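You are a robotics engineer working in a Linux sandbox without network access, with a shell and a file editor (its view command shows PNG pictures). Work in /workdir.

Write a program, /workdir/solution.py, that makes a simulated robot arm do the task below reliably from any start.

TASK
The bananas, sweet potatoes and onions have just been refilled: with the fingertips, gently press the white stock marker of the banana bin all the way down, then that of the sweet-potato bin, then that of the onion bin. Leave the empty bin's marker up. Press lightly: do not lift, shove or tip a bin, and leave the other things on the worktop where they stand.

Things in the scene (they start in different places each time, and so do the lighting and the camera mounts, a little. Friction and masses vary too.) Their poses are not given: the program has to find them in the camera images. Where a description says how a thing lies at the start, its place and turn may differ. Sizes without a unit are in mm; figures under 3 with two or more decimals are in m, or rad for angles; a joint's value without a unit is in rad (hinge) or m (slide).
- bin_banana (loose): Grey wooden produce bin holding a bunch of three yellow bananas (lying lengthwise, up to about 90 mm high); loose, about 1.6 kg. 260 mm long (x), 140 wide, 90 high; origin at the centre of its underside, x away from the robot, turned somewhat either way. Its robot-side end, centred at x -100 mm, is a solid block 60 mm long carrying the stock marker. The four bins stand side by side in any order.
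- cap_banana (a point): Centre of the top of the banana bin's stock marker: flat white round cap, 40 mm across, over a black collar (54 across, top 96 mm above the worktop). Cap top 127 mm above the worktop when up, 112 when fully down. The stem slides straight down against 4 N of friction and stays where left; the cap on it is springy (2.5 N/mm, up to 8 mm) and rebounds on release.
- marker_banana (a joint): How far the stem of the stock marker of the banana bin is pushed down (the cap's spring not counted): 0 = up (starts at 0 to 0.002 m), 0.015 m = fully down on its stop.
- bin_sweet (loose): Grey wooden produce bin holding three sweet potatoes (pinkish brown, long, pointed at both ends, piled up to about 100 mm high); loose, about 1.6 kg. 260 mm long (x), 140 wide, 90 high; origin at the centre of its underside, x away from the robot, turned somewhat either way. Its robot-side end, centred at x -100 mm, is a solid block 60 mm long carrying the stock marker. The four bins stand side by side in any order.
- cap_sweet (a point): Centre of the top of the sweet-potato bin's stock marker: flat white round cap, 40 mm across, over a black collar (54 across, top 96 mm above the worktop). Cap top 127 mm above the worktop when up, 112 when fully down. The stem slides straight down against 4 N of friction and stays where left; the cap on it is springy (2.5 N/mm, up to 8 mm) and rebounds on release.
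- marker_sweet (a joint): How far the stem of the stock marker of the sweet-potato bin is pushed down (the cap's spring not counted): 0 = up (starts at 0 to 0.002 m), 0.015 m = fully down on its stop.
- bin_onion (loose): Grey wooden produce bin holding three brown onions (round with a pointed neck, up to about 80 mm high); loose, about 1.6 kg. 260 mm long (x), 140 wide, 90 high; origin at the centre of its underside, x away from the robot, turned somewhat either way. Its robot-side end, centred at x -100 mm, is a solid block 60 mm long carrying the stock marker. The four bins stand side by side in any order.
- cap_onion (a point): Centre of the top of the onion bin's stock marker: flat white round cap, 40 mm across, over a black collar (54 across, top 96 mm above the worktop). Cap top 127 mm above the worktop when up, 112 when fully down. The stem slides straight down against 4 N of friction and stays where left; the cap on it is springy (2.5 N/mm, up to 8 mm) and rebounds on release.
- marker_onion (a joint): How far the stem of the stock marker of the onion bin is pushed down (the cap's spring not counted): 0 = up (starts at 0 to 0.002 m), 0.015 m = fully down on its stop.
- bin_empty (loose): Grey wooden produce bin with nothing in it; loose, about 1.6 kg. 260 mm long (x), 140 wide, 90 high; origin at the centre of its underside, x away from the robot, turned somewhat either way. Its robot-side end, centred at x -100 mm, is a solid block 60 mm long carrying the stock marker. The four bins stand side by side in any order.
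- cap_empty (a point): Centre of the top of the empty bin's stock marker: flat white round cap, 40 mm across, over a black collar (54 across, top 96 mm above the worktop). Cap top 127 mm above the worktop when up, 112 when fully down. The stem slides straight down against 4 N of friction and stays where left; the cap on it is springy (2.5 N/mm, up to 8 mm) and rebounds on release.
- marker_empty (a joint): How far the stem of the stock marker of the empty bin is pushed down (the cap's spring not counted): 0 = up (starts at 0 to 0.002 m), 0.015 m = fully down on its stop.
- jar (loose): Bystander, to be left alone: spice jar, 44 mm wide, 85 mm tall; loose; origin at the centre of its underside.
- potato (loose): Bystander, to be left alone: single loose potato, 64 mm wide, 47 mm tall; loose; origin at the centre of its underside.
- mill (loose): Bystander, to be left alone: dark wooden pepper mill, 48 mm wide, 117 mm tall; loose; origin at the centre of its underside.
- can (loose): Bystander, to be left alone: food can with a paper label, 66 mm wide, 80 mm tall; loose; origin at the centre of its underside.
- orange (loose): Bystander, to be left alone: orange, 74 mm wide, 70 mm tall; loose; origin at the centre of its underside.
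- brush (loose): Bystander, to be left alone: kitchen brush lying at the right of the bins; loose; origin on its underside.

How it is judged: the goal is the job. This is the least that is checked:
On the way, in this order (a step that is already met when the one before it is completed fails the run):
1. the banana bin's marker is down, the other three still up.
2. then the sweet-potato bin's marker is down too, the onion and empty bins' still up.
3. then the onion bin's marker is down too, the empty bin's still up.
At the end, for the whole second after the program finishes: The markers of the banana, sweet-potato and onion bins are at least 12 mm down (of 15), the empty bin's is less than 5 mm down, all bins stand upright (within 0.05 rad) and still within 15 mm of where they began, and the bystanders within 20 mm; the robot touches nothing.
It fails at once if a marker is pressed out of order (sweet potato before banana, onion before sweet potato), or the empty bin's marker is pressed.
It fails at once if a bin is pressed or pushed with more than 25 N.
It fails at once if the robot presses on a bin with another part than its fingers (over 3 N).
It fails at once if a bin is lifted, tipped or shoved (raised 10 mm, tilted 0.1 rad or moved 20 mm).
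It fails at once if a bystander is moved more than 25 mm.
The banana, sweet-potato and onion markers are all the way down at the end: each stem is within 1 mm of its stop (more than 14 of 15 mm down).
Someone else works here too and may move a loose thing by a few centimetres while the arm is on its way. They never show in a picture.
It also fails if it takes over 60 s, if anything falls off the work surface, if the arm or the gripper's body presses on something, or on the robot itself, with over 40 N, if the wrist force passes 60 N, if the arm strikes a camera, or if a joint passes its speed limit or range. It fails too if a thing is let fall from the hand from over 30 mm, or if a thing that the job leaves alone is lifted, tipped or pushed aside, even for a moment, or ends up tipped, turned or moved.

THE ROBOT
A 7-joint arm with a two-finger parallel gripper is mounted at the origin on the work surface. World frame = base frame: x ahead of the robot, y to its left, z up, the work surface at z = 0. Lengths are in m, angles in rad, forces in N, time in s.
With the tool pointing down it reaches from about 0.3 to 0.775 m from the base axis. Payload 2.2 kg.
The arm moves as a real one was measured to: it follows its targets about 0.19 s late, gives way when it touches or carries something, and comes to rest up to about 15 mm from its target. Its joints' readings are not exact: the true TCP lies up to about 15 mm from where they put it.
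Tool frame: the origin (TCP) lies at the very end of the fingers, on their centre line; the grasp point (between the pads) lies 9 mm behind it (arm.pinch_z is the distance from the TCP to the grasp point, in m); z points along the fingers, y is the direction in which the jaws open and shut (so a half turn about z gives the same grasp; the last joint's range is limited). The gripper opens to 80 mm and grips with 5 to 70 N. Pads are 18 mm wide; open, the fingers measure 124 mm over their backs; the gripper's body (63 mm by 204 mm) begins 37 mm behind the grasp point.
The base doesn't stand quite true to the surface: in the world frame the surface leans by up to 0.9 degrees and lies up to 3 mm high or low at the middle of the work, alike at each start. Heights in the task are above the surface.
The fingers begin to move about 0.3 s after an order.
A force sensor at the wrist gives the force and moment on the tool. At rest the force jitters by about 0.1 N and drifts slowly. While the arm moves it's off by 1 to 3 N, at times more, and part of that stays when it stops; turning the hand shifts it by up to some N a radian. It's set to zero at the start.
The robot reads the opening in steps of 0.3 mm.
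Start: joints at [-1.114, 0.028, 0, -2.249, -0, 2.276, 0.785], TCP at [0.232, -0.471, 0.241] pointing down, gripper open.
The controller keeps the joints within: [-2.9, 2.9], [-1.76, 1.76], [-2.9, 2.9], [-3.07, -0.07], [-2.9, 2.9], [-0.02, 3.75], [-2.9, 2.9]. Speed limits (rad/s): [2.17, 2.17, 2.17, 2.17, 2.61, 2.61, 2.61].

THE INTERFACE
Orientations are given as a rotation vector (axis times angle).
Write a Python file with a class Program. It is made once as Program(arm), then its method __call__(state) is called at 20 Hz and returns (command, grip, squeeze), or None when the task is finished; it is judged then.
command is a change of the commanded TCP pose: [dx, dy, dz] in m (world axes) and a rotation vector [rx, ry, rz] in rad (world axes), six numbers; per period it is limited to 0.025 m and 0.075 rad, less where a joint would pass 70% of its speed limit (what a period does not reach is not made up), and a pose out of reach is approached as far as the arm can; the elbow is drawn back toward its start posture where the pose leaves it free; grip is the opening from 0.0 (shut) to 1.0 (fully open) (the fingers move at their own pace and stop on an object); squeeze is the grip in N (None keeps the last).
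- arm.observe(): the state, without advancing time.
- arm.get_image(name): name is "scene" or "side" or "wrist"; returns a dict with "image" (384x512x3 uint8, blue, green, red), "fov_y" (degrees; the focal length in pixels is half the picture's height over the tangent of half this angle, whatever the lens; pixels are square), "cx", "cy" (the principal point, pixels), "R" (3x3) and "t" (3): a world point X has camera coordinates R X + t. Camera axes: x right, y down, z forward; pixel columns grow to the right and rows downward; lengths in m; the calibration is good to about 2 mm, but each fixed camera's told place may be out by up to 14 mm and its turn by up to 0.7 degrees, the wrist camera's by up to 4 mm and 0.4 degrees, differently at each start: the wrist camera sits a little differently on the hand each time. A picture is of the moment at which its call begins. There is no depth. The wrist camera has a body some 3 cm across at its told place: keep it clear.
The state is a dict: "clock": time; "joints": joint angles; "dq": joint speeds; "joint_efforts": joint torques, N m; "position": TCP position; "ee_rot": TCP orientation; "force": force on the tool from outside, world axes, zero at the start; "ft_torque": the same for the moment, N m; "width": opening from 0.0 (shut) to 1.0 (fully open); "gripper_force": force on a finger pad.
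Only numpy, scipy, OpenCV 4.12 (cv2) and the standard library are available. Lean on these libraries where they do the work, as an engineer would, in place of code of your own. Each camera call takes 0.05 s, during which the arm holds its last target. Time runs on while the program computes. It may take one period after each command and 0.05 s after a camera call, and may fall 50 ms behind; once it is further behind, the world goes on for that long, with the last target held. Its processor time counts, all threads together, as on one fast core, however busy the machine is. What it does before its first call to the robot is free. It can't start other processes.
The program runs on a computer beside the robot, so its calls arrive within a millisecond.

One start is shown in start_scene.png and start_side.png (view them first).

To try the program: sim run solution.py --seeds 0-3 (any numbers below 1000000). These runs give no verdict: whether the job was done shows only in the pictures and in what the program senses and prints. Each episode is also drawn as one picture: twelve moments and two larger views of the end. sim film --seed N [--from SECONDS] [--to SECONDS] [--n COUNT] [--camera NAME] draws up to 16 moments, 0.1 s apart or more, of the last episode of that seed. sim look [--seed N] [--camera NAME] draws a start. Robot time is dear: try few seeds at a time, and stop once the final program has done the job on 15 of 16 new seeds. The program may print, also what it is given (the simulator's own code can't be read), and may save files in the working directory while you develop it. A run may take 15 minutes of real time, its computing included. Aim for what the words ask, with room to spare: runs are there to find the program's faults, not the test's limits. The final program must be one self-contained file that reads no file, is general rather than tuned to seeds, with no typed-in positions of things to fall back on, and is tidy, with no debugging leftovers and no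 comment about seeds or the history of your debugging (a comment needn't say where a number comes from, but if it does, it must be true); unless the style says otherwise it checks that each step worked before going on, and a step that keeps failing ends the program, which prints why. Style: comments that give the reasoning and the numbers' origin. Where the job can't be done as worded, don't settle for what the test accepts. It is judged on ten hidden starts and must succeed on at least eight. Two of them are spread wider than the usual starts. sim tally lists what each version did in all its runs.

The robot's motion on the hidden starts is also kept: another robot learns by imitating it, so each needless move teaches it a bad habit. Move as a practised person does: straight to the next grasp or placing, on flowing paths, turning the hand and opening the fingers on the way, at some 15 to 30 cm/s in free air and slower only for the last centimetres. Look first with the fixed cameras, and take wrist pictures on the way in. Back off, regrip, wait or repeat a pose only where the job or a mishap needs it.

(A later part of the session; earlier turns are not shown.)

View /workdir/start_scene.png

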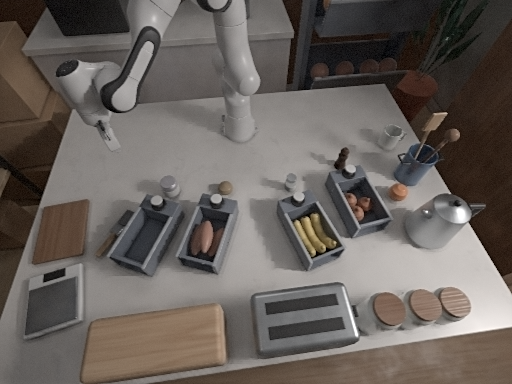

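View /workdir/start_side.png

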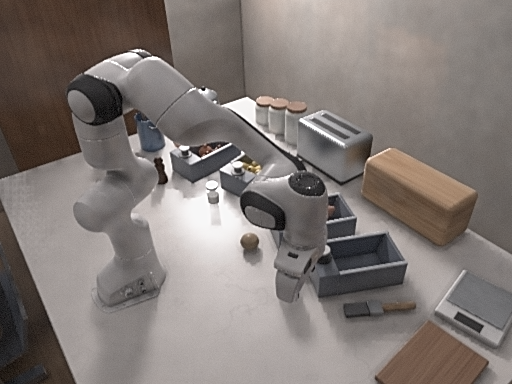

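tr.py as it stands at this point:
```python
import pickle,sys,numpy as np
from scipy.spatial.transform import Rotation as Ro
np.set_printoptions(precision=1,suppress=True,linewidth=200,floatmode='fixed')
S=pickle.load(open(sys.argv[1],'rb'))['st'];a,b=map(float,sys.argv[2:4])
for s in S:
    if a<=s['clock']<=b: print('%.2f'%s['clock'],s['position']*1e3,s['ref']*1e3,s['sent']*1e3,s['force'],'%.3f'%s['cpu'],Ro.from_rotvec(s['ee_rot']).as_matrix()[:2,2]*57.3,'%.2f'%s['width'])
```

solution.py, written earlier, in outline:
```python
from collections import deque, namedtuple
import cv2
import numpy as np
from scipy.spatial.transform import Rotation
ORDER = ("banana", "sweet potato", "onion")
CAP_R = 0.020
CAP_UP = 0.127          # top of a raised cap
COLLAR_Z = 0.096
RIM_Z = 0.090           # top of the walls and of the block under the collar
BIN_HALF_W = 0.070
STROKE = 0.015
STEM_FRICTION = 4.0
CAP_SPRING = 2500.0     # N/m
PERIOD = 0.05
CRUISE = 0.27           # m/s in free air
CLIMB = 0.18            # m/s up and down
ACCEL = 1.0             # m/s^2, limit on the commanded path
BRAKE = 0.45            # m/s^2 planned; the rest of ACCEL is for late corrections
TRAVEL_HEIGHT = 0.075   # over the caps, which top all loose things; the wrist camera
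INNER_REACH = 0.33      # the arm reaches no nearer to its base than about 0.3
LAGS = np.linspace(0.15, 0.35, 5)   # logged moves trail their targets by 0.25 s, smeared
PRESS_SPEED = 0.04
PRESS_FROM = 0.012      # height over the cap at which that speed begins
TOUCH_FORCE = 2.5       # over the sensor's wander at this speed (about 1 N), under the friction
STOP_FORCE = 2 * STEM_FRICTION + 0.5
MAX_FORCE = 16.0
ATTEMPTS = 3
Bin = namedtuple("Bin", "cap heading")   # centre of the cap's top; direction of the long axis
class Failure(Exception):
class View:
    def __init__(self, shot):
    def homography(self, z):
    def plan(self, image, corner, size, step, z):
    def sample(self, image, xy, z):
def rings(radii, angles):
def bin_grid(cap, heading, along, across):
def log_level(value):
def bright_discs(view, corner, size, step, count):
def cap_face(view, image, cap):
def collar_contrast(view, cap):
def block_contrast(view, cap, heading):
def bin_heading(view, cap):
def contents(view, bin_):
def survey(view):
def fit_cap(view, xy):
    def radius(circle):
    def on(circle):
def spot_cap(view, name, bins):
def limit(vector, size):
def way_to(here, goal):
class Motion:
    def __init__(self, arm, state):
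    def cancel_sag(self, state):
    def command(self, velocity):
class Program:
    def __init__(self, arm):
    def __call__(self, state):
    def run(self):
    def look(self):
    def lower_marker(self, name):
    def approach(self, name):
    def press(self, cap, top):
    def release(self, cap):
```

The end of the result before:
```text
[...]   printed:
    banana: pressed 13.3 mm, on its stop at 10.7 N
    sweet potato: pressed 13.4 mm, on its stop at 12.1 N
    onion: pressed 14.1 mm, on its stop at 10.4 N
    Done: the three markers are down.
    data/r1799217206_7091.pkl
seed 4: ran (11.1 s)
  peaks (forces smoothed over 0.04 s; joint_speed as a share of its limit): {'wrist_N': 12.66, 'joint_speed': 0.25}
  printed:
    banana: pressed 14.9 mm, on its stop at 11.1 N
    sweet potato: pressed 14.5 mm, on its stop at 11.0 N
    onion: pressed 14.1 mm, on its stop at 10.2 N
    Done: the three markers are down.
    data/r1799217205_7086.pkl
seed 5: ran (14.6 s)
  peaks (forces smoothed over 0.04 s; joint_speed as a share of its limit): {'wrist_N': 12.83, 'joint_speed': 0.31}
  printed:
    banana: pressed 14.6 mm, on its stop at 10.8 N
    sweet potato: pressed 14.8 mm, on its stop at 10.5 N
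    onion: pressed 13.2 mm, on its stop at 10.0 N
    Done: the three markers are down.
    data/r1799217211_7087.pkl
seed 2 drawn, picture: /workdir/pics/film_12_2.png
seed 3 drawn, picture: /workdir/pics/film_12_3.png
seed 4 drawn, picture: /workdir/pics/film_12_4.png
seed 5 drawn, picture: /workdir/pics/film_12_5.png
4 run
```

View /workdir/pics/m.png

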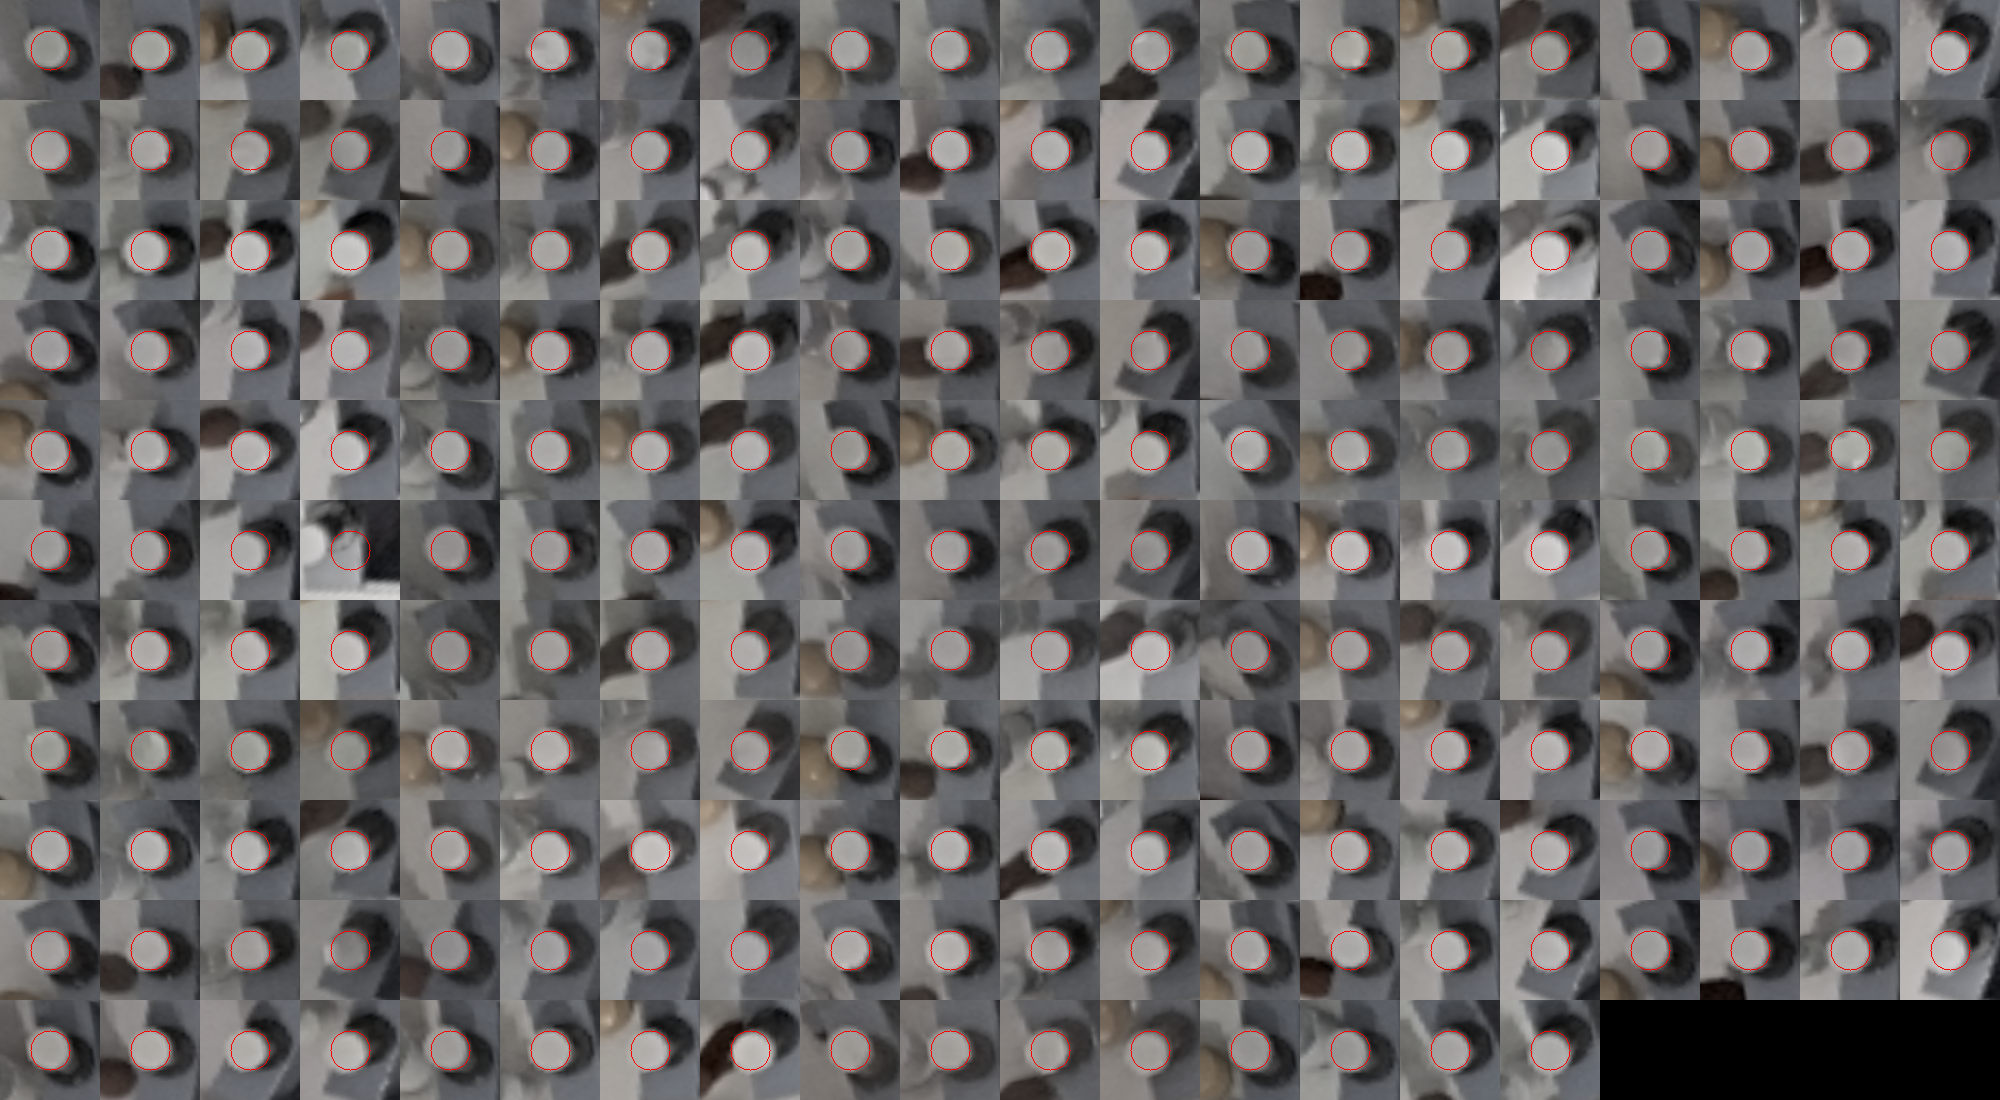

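```bash
cd /workdir; cat > an.py <<'E'
from solution import *
import pickle,sys,glob
np.set_printoptions(precision=1,suppress=True,linewidth=200,floatmode='fixed')
rows=[]
for f in sys.argv[1:]:
    L=pickle.load(open(f,'rb'));S=L['st'];g=lambda k:np.array([s[k] for s in S])
    t,p,F=g('clock'),g('position'),g('force');B=survey(View(L['im'][0][2]))
    c=(F[:,2]>2.8)&(p[:,2]<0.15);st=[i for i in range(6,len(t)) if c[i] and not c[i-6:i].any()]
    print(f,'cpu max',g('cpu')[1:].max().round(3),'first',g('cpu')[0].round(2),'min r',np.hypot(*p[:,:2].T).min().round(3),'end z',p[-1,2].round(3),'Fend',F[-1])
    prev=0
    for name,i in zip(ORDER,st):
        j=i
        while j<len(t)-1 and c[j:j+4].any(): j+=1
        sg=[(s['clock'],s['position'],spot_cap(View(im),name,B)) for n,s,im in L['im'][1:] if prev<s['clock']<t[i]];prev=t[i]
        ok=[s[2] for s in sg if s[2] is not None];cap=ok[-1]
        print(' ',name[:5],'t %.1f-%.1f'%(t[i],t[j]),'seen',''.join('x' if s[2] is None else 'o' for s in sg),'scene err',(cap-B[name].cap)*1e3,'spread',np.ptp(ok,axis=0)*1e3,'touch',(p[i]-cap)*1e3,'slip',(p[j-1]-p[i])[:2]*1e3,'v %.0f'%((p[i-2,2]-p[i-1,2])/.05*1e3),'Fz %.1f Fxy %.1f'%(F[i:j,2].max(),np.hypot(*F[i:j,:2].T).max()))
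    im=np.full((300,1400,3),255,np.uint8)
    def pl(x,y,col): cv2.polylines(im,[np.column_stack([x,290-y]).astype(np.int32)],False,col,1,cv2.LINE_AA)
    pl(t[1:]*65,np.linalg.norm(np.diff(p,axis=0),axis=1)/np.diff(t)*800,(255,0,0));pl(t*65,(p[:,2]-.1)*1800,(0,140,0));pl(t*65,F[:,2]*15+10,(0,0,255))
    pl(1180+p[:,1]*450,(p[:,2]-.1)*900,(0,0,0));pl(1180+p[:,1]*450,(p[:,0])*450+30,(200,0,200));rows.append(im)
cv2.imwrite('pics/p.png',np.vstack(rows))
E
python3 an.py data/r*.pkl; python3 tr.py $(ls data/r*.pkl | head -1) 0.9 4.6
```

View /workdir/pics/p.png

```text
data/r1799217205_7086.pkl cpu max 0.03 first 0.21 min r 0.498 end z 0.163 Fend [ 1.3 -0.8  1.1]
  banan t 1.9-3.0 seen ooooo scene err [ 8.4 -3.1 -3.7] spread [1.8 5.5 8.6] touch [-1.7 -1.1  6.5] slip [ 0.3 -0.0] v 35 Fz 11.6 Fxy 5.9
  sweet t 5.7-6.7 seen oooo scene err [18.3 -7.2 -3.6] spread [4.3 3.2 5.9] touch [-0.1 -1.5  4.7] slip [0.4 0.4] v 28 Fz 12.0 Fxy 5.4
  onion t 8.4-9.4 seen ooox scene err [22.1 -7.3 -0.9] spread [5.6 1.0 6.5] touch [-0.7 -1.8  2.6] slip [0.1 0.5] v 34 Fz 11.6 Fxy 6.3
data/r1799217206_7091.pkl cpu max 0.025 first 0.19 min r 0.442 end z 0.164 Fend [-0.8 -0.3  0.2]
  banan t 2.6-3.5 seen oooo scene err [-10.2 -10.8   0.9] spread [3.2 4.5 6.3] touch [-2.5  0.6  0.1] slip [0.4 0.1] v 37 Fz 12.1 Fxy 7.9
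  sweet t 5.6-6.5 seen oooo scene err [-5.1 -6.6  1.7] spread [6.0 3.6 8.4] touch [-0.3 -0.4 -1.0] slip [1.5 0.7] v 33 Fz 12.2 Fxy 5.7
  onion t 9.0-9.9 seen ooooo scene err [-0.2  2.5  2.4] spread [3.7 2.4 4.4] touch [ 0.2 -1.2  0.5] slip [-0.1  0.5] v 31 Fz 11.4 Fxy 6.9
data/r1799217211_7087.pkl cpu max 0.027 first 0.2 min r 0.368 end z 0.163 Fend [-0.3  0.2  0.4]
  banan t 4.5-5.5 seen oooo scene err [10.5  7.1  2.9] spread [2.7 1.4 3.9] touch [ 0.4 -1.6 -0.4] slip [0.1 0.8] v 34 Fz 11.9 Fxy 6.9
  sweet t 8.9-9.9 seen ooooo scene err [-0.8 -0.5 -2.0] spread [ 8.8  4.7 12.2] touch [ 1.3 -0.5  4.0] slip [ 0.9 -0.1] v 45 Fz 12.2 Fxy 3.9
  onion t 11.9-12.9 seen xoooo scene err [-8.8 -1.4 -2.1] spread [5.5 2.7 7.4] touch [0.6 0.2 3.6] slip [ 0.6 -0.4] v 36 Fz 11.5 Fxy 5.3
data/r1799217212_7085.pkl cpu max 0.028 first 0.16 min r 0.451 end z 0.163 Fend [0.3 0.6 0.3]
  banan t 2.9-3.8 seen oooo scene err [ -5.2 -21.0  -0.8] spread [4.4 6.0 8.6] touch [-0.6  0.4  0.7] slip [0.3 0.2] v 36 Fz 12.6 Fxy 6.9
  sweet t 6.0-7.0 seen oooo scene err [  0.8 -19.3  -0.3] spread [4.9 3.4 7.2] touch [0.6 0.1 1.1] slip [1.3 0.5] v 35 Fz 11.8 Fxy 5.1
  onion t 9.3-10.2 seen oooo scene err [  7.5 -15.0  -0.7] spread [2.2 2.5 4.0] touch [ 1.7 -0.2  2.4] slip [-0.1  0.5] v 39 Fz 11.2 Fxy 6.1
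0.90 [ 358.0 -387.8  213.1] [ 404.9 -367.4  194.3] [ 404.9 -367.4  194.3] [ 1.6  0.9 -0.5] 0.001 [0.1 0.8] 0.37
0.95 [ 366.6 -381.3  209.6] [ 420.9 -359.6  188.8] [ 420.9 -359.6  188.8] [ 0.4 -0.1 -1.0] 0.020 [0.1 0.8] 0.31
1.05 [ 384.5 -369.0  203.1] [ 427.2 -356.6  184.4] [ 427.5 -358.1  184.4] [1.3 1.3 0.2] 0.002 [0.1 0.8] 0.19
1.10 [ 392.7 -363.7  200.4] [ 431.7 -354.4  178.7] [ 432.3 -357.2  178.7] [0.8 0.6 0.4] 0.001 [0.0 0.8] 0.12
1.15 [ 400.5 -359.3  197.9] [ 435.5 -355.3  164.8] [ 436.6 -358.8  164.8] [0.3 0.5 0.6] 0.022 [0.0 0.8] 0.06
1.25 [ 415.8 -352.4  192.2] [ 436.3 -355.4  158.4] [ 437.8 -359.7  158.4] [1.5 0.6 0.3] 0.001 [0.0 0.6] 0.01
1.30 [ 421.7 -350.2  188.7] [ 436.8 -355.5  153.0] [ 438.6 -360.3  153.0] [1.2 1.1 0.9] 0.001 [0.0 0.6] 0.01
1.35 [ 426.4 -349.4  184.2] [ 436.5 -354.7  142.1] [ 438.6 -359.8  142.1] [1.4 0.4 0.7] 0.026 [0.1 0.6] 0.01
1.45 [ 432.2 -350.0  171.8] [ 436.5 -354.6  138.9] [ 438.7 -360.0  138.9] [ 1.8  0.1 -0.4] 0.001 [0.1 0.6] 0.01
1.50 [ 433.4 -350.8  165.1] [ 436.4 -354.5  136.5] [ 438.8 -360.0  136.5] [ 1.2 -0.0 -0.9] 0.002 [0.1 0.7] 0.01
1.55 [ 433.9 -352.0  158.5] [ 436.4 -353.6  132.5] [ 438.9 -359.1  132.5] [ 0.5 -0.4 -0.3] 0.027 [0.1 0.8] 0.01
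1.65 [ 433.8 -353.8  146.1] [ 436.4 -353.5  130.5] [ 439.1 -358.7  130.5] [ 0.1 -0.9 -0.6] 0.001 [-0.0  0.9] 0.01
1.70 [ 433.6 -354.4  141.4] [ 436.4 -353.3  128.5] [ 439.3 -358.2  128.5] [ 0.2 -0.4 -1.0] 0.001 [-0.1  1.0] 0.01
1.75 [ 433.7 -354.7  137.7] [ 436.4 -353.3  126.5] [ 439.5 -357.8  126.5] [ 0.8 -0.9 -0.6] 0.001 [-0.1  1.1] 0.01
1.80 [ 433.9 -354.7  134.9] [ 436.4 -353.2  124.5] [ 439.6 -357.4  124.5] [ 0.6 -0.5 -0.3] 0.001 [-0.1  1.1] 0.01
1.85 [ 434.3 -354.5  132.6] [ 436.4 -353.2  122.5] [ 439.6 -357.2  122.5] [ 0.4  0.0 -0.3] 0.001 [-0.1  1.1] 0.01
1.90 [ 434.7 -354.1  130.9] [ 436.4 -353.1  120.5] [ 439.6 -356.9  120.5] [-0.9 -0.5  1.5] 0.001 [-0.1  1.1] 0.01
1.95 [ 434.7 -354.2  129.8] [ 436.1 -353.0  118.5] [ 439.3 -356.8  118.5] [-1.2  0.6  3.6] 0.001 [-0.2  1.0] 0.01
2.00 [ 434.7 -354.2  129.5] [ 435.8 -352.9  116.5] [ 439.0 -356.7  116.5] [-1.7  0.3  3.5] 0.001 [-0.2  1.0] 0.01
2.05 [ 434.7 -354.2  129.3] [ 435.5 -352.7  114.5] [ 438.6 -356.5  114.5] [-1.7  0.8  3.8] 0.001 [-0.2  1.0] 0.01
2.10 [ 434.7 -354.2  129.0] [ 435.1 -352.5  112.5] [ 438.3 -356.3  112.5] [-1.9  0.5  3.9] 0.001 [-0.3  0.9] 0.01
2.15 [ 434.7 -354.2  128.4] [ 434.7 -352.3  110.5] [ 437.9 -356.1  110.5] [-2.1  1.4  4.0] 0.001 [-0.3  0.9] 0.01
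2.20 [ 434.7 -354.2  127.4] [ 434.4 -352.0  108.5] [ 437.5 -355.8  108.5] [-2.0  1.3  4.3] 0.000 [-0.3  0.9] 0.01
2.25 [ 434.7 -354.2  126.0] [ 434.0 -351.7  106.5] [ 437.1 -355.5  106.5] [-2.2  1.3  4.1] 0.001 [-0.3  0.9] 0.01
2.30 [ 434.8 -354.2  124.4] [ 433.5 -351.4  104.5] [ 436.7 -355.2  104.5] [-2.3  1.4  4.1] 0.001 [-0.4  0.9] 0.01
2.35 [ 434.8 -354.2  122.5] [ 433.2 -351.2  102.5] [ 436.4 -355.0  102.5] [-1.6  1.2  4.2] 0.001 [-0.4  0.9] 0.01
2.40 [ 434.7 -354.2  120.5] [ 432.9 -351.0  100.5] [ 436.1 -354.8  100.5] [-1.6  1.0  4.1] 0.001 [-0.4  0.8] 0.01
2.45 [ 434.7 -354.1  118.3] [ 432.6 -350.8   98.5] [ 435.8 -354.6   98.5] [-1.5  0.8  4.5] 0.001 [-0.4  0.8] 0.01
2.50 [ 434.7 -354.1  116.2] [ 432.4 -350.6   96.5] [ 435.5 -354.4   96.5] [-1.1  0.7  4.1] 0.001 [-0.4  0.8] 0.01
2.55 [ 434.8 -354.1  114.1] [ 432.0 -350.4   94.5] [ 435.2 -354.2   94.5] [-1.8  1.2  5.7] 0.001 [-0.3  0.8] 0.01
2.60 [ 434.8 -354.1  112.7] [ 431.5 -349.9   93.5] [ 434.7 -353.7   93.5] [-2.8  2.4  8.9] 0.001 [-0.3  0.7] 0.01
2.65 [ 434.8 -354.1  112.1] [ 431.2 -349.6   94.9] [ 434.3 -353.4   94.9] [-3.0  2.7 10.6] 0.001 [-0.3  0.7] 0.01
2.70 [ 434.8 -354.1  112.0] [ 430.9 -349.4   98.9] [ 434.1 -353.2   98.9] [-3.1  2.5 10.7] 0.001 [-0.3  0.6] 0.01
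2.75 [ 434.8 -354.0  111.9] [ 430.8 -349.3  105.4] [ 434.0 -353.1  105.4] [-3.2  2.7 11.3] 0.001 [-0.3  0.6] 0.01
2.80 [ 434.8 -354.0  111.8] [ 430.8 -349.3  114.4] [ 434.0 -353.1  114.4] [-3.3  2.7 11.6] 0.001 [-0.3  0.5] 0.01
2.85 [ 434.9 -354.1  112.0] [ 430.8 -349.3  123.4] [ 434.0 -353.1  123.4] [-3.9  3.4 10.8] 0.001 [-0.3  0.5] 0.01
2.90 [ 435.0 -354.2  112.8] [ 430.9 -348.8  132.4] [ 433.6 -352.1  132.4] [-4.5  3.9  9.4] 0.001 [-0.3  0.4] 0.01
2.95 [ 435.0 -354.2  114.3] [ 431.4 -345.9  141.4] [ 433.7 -348.7  141.4] [-4.2  3.9  5.6] 0.001 [-0.2  0.3] 0.01
3.00 [ 435.3 -354.4  116.5] [ 432.5 -340.6  150.4] [ 434.4 -342.9  150.4] [-1.0  1.0  0.2] 0.001 [-0.1  0.2] 0.01
3.05 [ 436.2 -354.9  119.4] [ 434.0 -332.7  159.4] [ 435.7 -334.7  159.4] [ 0.1 -0.4 -1.2] 0.001 [ 0.1 -0.0] 0.01
3.10 [ 437.1 -354.9  123.3] [ 436.0 -322.4  168.4] [ 437.4 -324.1  168.4] [-0.1 -0.6 -0.9] 0.001 [ 0.2 -0.2] 0.01
3.15 [ 438.0 -354.0  128.5] [ 438.5 -309.7  177.4] [ 439.7 -311.2  177.4] [-0.0 -0.6 -0.6] 0.002 [ 0.2 -0.3] 0.01
3.20 [ 439.3 -351.8  135.1] [ 441.1 -296.5  184.8] [ 442.1 -297.7  184.8] [ 0.7 -1.4 -0.9] 0.000 [ 0.2 -0.4] 0.01
3.25 [ 441.4 -347.6  143.0] [ 443.7 -283.2  189.9] [ 444.6 -284.3  189.9] [ 0.2 -1.2 -1.1] 0.001 [ 0.1 -0.4] 0.01
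3.30 [ 444.4 -340.7  151.9] [ 446.3 -270.0  193.6] [ 447.0 -270.9  193.6] [ 0.7 -1.8  0.3] 0.001 [ 0.0 -0.5] 0.01
3.35 [ 448.0 -331.0  161.1] [ 448.9 -256.7  196.1] [ 449.5 -257.5  196.1] [ 1.1 -0.8  0.6] 0.001 [ 0.0 -0.5] 0.01
3.40 [ 452.1 -319.0  170.1] [ 451.5 -243.5  197.9] [ 452.0 -244.1  197.9] [ 1.3 -1.0  0.8] 0.001 [ 0.1 -0.5] 0.01
3.45 [ 456.2 -305.1  178.3] [ 454.1 -230.2  199.1] [ 454.5 -230.8  199.1] [ 2.1 -1.3  1.0] 0.001 [ 0.2 -0.6] 0.01
3.50 [ 460.1 -290.2  185.1] [ 456.6 -217.0  200.0] [ 457.0 -217.4  200.0] [ 0.8 -0.1  1.0] 0.001 [ 0.3 -0.6] 0.01
3.55 [ 463.4 -274.8  190.3] [ 459.2 -203.7  200.6] [ 459.6 -204.1  200.6] [ 0.9 -0.2  1.0] 0.001 [ 0.4 -0.6] 0.01
3.60 [ 466.1 -259.4  193.9] [ 461.8 -190.5  201.0] [ 462.1 -190.8  201.0] [1.6 1.1 1.1] 0.001 [ 0.4 -0.7] 0.01
3.65 [ 468.4 -244.3  196.2] [ 464.4 -177.2  201.3] [ 464.6 -177.5  201.3] [ 0.3  0.7 -0.8] 0.001 [ 0.5 -0.7] 0.01
3.70 [ 470.2 -229.5  197.4] [ 467.0 -164.0  201.5] [ 467.2 -164.2  201.5] [0.5 0.2 0.6] 0.001 [ 0.4 -0.7] 0.01
3.75 [ 471.7 -215.3  198.0] [ 469.6 -150.7  201.7] [ 469.8 -150.9  201.7] [0.7 0.1 0.6] 0.001 [ 0.3 -0.6] 0.01
3.80 [ 473.2 -201.4  198.1] [ 472.2 -137.5  201.8] [ 472.3 -137.6  201.8] [ 0.5 -0.3  0.3] 0.001 [ 0.2 -0.6] 0.01
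3.85 [ 474.8 -187.8  198.1] [ 474.8 -124.2  201.8] [ 474.9 -124.4  201.8] [ 0.2 -0.2  0.4] 0.001 [ 0.1 -0.5] 0.01
3.90 [ 476.5 -174.3  198.0] [ 477.4 -111.0  201.9] [ 477.5 -111.1  201.9] [-0.3 -0.2 -1.0] 0.001 [-0.0 -0.5] 0.01
3.95 [ 478.4 -160.9  197.9] [479.9 -97.7 201.9] [480.0 -97.8 201.9] [-0.3 -0.4 -0.4] 0.001 [-0.1 -0.5] 0.01
4.00 [ 480.5 -147.6  197.9] [482.5 -84.5 201.9] [482.6 -84.6 201.9] [ 0.2 -1.2 -0.7] 0.001 [-0.1 -0.5] 0.01
4.05 [ 482.7 -134.2  198.0] [485.1 -71.2 202.0] [485.2 -71.3 202.0] [ 0.3 -0.2 -1.2] 0.001 [-0.2 -0.5] 0.01
4.10 [ 485.0 -120.7  198.1] [487.7 -58.0 202.0] [487.8 -58.0 202.0] [ 0.7 -0.4 -1.0] 0.001 [-0.2 -0.5] 0.01
4.15 [ 487.3 -107.3  198.3] [490.3 -44.7 202.0] [490.3 -44.8 202.0] [-0.1 -1.2 -0.3] 0.001 [-0.2 -0.5] 0.01
4.20 [489.6 -93.8 198.5] [492.9 -31.5 202.0] [492.9 -31.5 202.0] [ 1.1 -0.8 -0.3] 0.001 [-0.2 -0.5] 0.01
4.25 [491.9 -80.4 198.6] [495.5 -18.2 202.0] [495.5 -18.3 202.0] [ 0.7 -0.5 -1.1] 0.002 [-0.1 -0.5] 0.01
4.30 [493.9 -66.9 198.7] [498.1  -5.0 202.0] [498.1  -5.0 202.0] [ 1.5 -0.5 -1.6] 0.002 [-0.1 -0.5] 0.01
4.35 [495.6 -53.4 198.7] [500.7   8.3 202.0] [500.7   8.2 202.0] [ 0.6 -0.3 -0.7] 0.001 [-0.1 -0.5] 0.01
4.40 [496.9 -39.9 198.8] [503.2  21.5 202.0] [503.3  21.5 202.0] [ 0.8 -0.4  0.2] 0.001 [-0.1 -0.5] 0.01
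4.45 [497.8 -26.5 198.9] [505.8  34.4 202.0] [505.8  34.4 202.0] [ 0.6 -0.8 -0.3] 0.001 [-0.1 -0.4] 0.01
4.50 [498.7 -13.2 199.2] [515.3  54.6 196.4] [515.3  54.6 196.4] [ 0.9 -0.1 -0.5] 0.019 [ 0.0 -0.4] 0.01
4.60 [501.0  13.1 201.0] [519.5  63.4 193.6] [519.5  63.4 193.6] [ 0.9  1.0 -0.7] 0.001 [ 0.3 -0.4] 0.01
```

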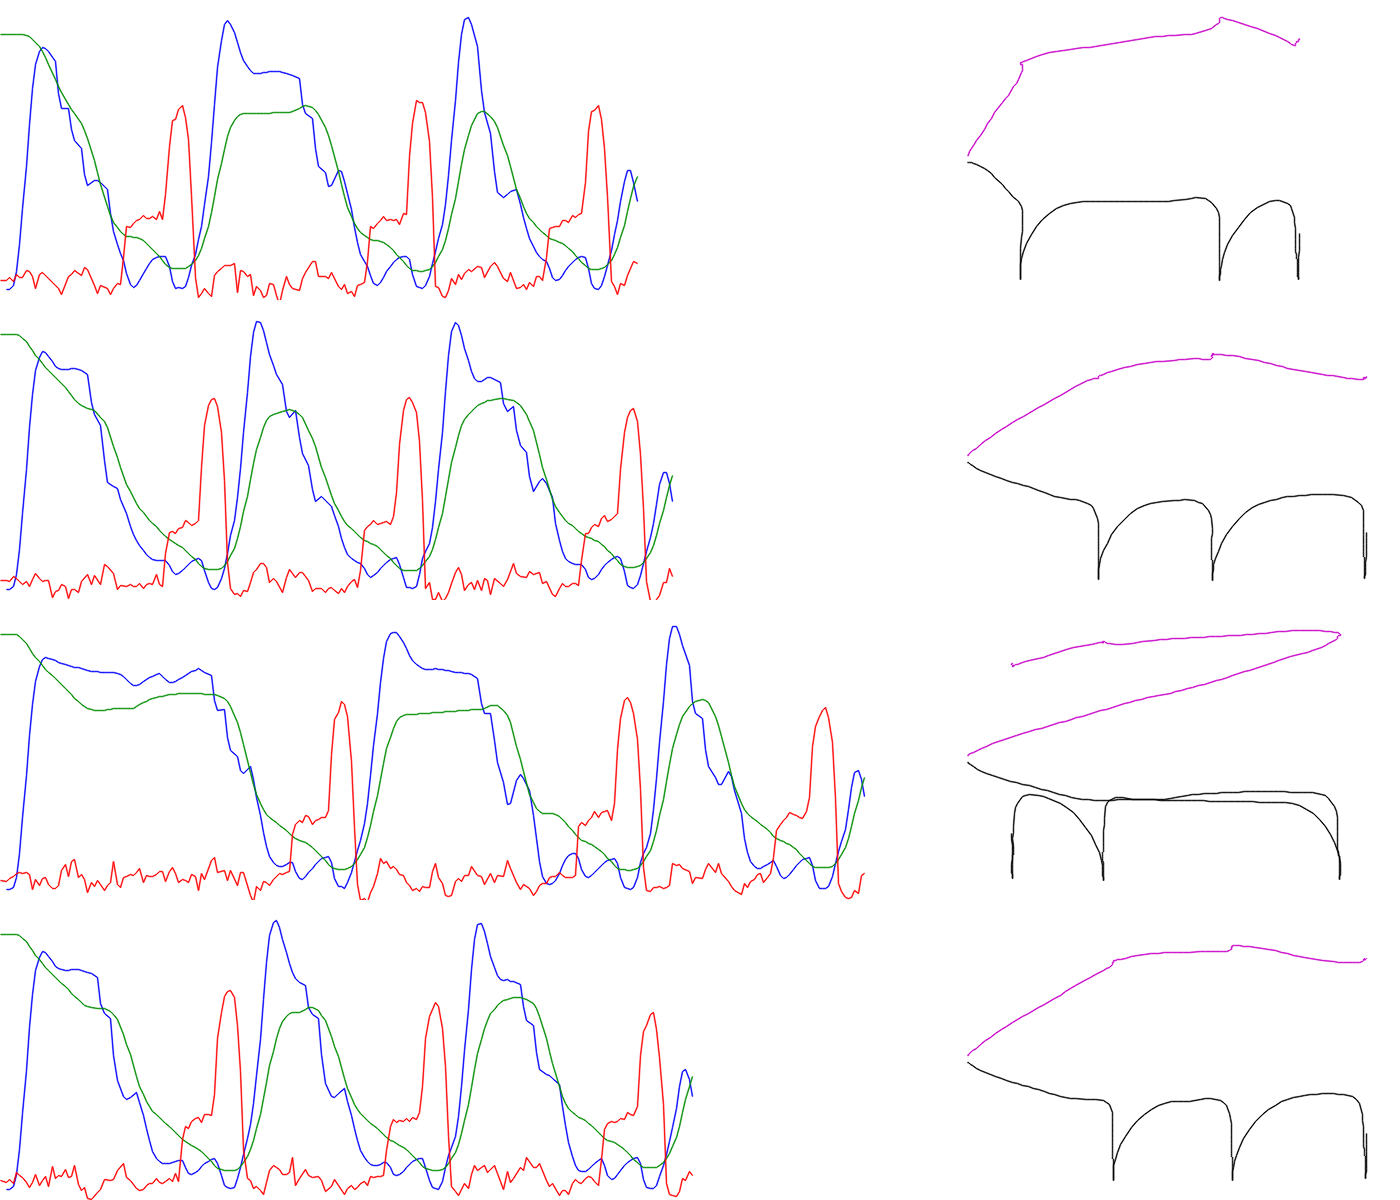

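```bash
cd /workdir; cat > an2.py <<'E'
from solution import *
import pickle,sys,glob
np.set_printoptions(precision=1,suppress=True,linewidth=200,floatmode='fixed')
ims=[]
for f in sys.argv[1:]:
    L=pickle.load(open(f,'rb'));S=L['st'];g=lambda k:np.array([s[k] for s in S])
    t,p,F=g('clock'),g('position'),g('force');B=survey(View(L['im'][0][2]))
    c=(F[:,2]>2.8)&(p[:,2]<0.15);st=[i for i in range(6,len(t)) if c[i] and not c[i-6:i].any()]
    prev=0
    for name,i in zip(ORDER,st):
        top=p[i]+[0,0,F[i,2]/2500];o=[];row=[]
        for n,s,im in L['im'][1:]:
            if prev<s['clock']<t[i]:
                v=View(im);r=spot_cap(v,name,B);h=(s['position'][2]-top[2])*1e3
                o.append('h%.0f %s'%(h,None if r is None else str((r-top)*1e3)+'%.2f/%.2f'%(collar_contrast(v,r),block_contrast(v,r,B[name].heading)[1])))
                q=top if r is None else r
                a=cv2.resize(v.plan(v.bgr,q[:2]-.04,(.08001,.08001),0.0005,q[2]),(160,160));cv2.circle(a,(80,80),40,(0,0,255) if r is None else (0,255,0),1);row.append(a)
        ims.append(np.hstack((row+[row[0]*0]*6)[:6]))
        prev=t[i];print(name[:3],*o)
if len(ims)%2: ims.append(ims[0]*0)
cv2.imwrite('pics/m.png',np.vstack([np.hstack(ims[i:i+2]) for i in range(0,len(ims),2)]))
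E
python3 an2.py data/r*.pkl
```

View /workdir/pics/m.png

```text
ban h94 [  2.0   3.9 -12.3]1.13/0.10 h78 [  2.0   2.2 -10.4]1.04/0.10 h67 [ 3.4 -1.6 -3.6]0.93/0.10 h53 [ 1.6  0.2 -8.6]0.88/0.11 h27 [ 1.7  1.1 -8.0]0.85/0.10
swe h70 [ -2.7   4.7 -10.0]1.01/0.10 h73 [ 0.4  1.8 -4.8]0.98/0.10 h68 [ 1.6  2.2 -4.1]0.96/0.11 h51 [ 0.1  1.5 -6.1]0.96/0.11
oni h61 [-4.6  1.3 -8.9]1.00/0.10 h69 [ 1.0  0.8 -2.5]0.94/0.11 h60 [ 0.7  1.8 -4.0]0.93/0.10 h38 None
ban h73 [ 0.4  2.5 -5.3]1.08/0.10 h70 [ 1.1 -0.1 -3.2]1.17/0.12 h61 [ 3.6 -2.1  1.0]1.02/0.13 h39 [ 2.5 -0.6 -1.3]0.99/0.13
swe h69 [-3.9  4.0 -5.7]1.15/0.11 h71 [-2.3  2.0 -4.5]1.16/0.14 h67 [2.1 0.5 2.7]1.07/0.13 h51 [ 0.3  0.4 -0.3]0.98/0.14
oni h75 [-1.9  3.0 -2.8]1.10/0.13 h75 [1.0 2.2 0.5]1.00/0.14 h72 [1.8 3.0 1.3]1.03/0.12 h57 [ 0.5  0.6 -3.1]1.07/0.14 h31 [-0.2  1.2 -1.7]1.01/0.13
ban h78 [-3.1  0.6 -4.7]1.16/0.12 h77 [-1.8  0.2 -3.5]0.70/0.12 h71 [-0.7  0.7 -1.8]1.16/0.12 h50 [-0.4  1.6 -0.8]1.13/0.12
swe h70 [ 2.9 -1.6 -1.5]1.15/0.12 h70 [7.5 3.1 6.8]1.05/0.11 h72 [ 3.1 -0.3  0.4]1.00/0.11 h62 [ 2.2 -0.7 -1.2]0.95/0.12 h35 [-1.3  0.5 -5.4]0.87/0.11
oni h66 None h75 [ 4.5 -2.0  1.5]0.98/0.12 h74 [ 2.5 -2.9 -1.3]0.98/0.11 h56 [-1.0 -1.1 -5.9]0.97/0.11 h28 [-0.6 -0.2 -4.9]0.86/0.11
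ban h73 [-0.7  4.0 -5.7]1.07/0.10 h73 [ 2.5 -2.0  2.8]1.06/0.11 h66 [ 3.7 -1.4  2.9]1.09/0.12 h47 [ 0.6 -0.4 -2.1]1.14/0.12
swe h70 [-3.0  3.2 -5.0]1.13/0.10 h72 [1.4 0.4 2.2]1.07/0.11 h65 [1.9 1.0 1.8]1.12/0.12 h45 [-0.6 -0.1 -2.5]1.22/0.11
oni h77 [-1.3  1.2 -1.3]1.04/0.11 h76 [-0.1  2.4  0.2]0.99/0.12 h67 [0.5 2.6 0.3]1.11/0.10 h40 [-1.7  0.2 -3.7]1.18/0.10
```

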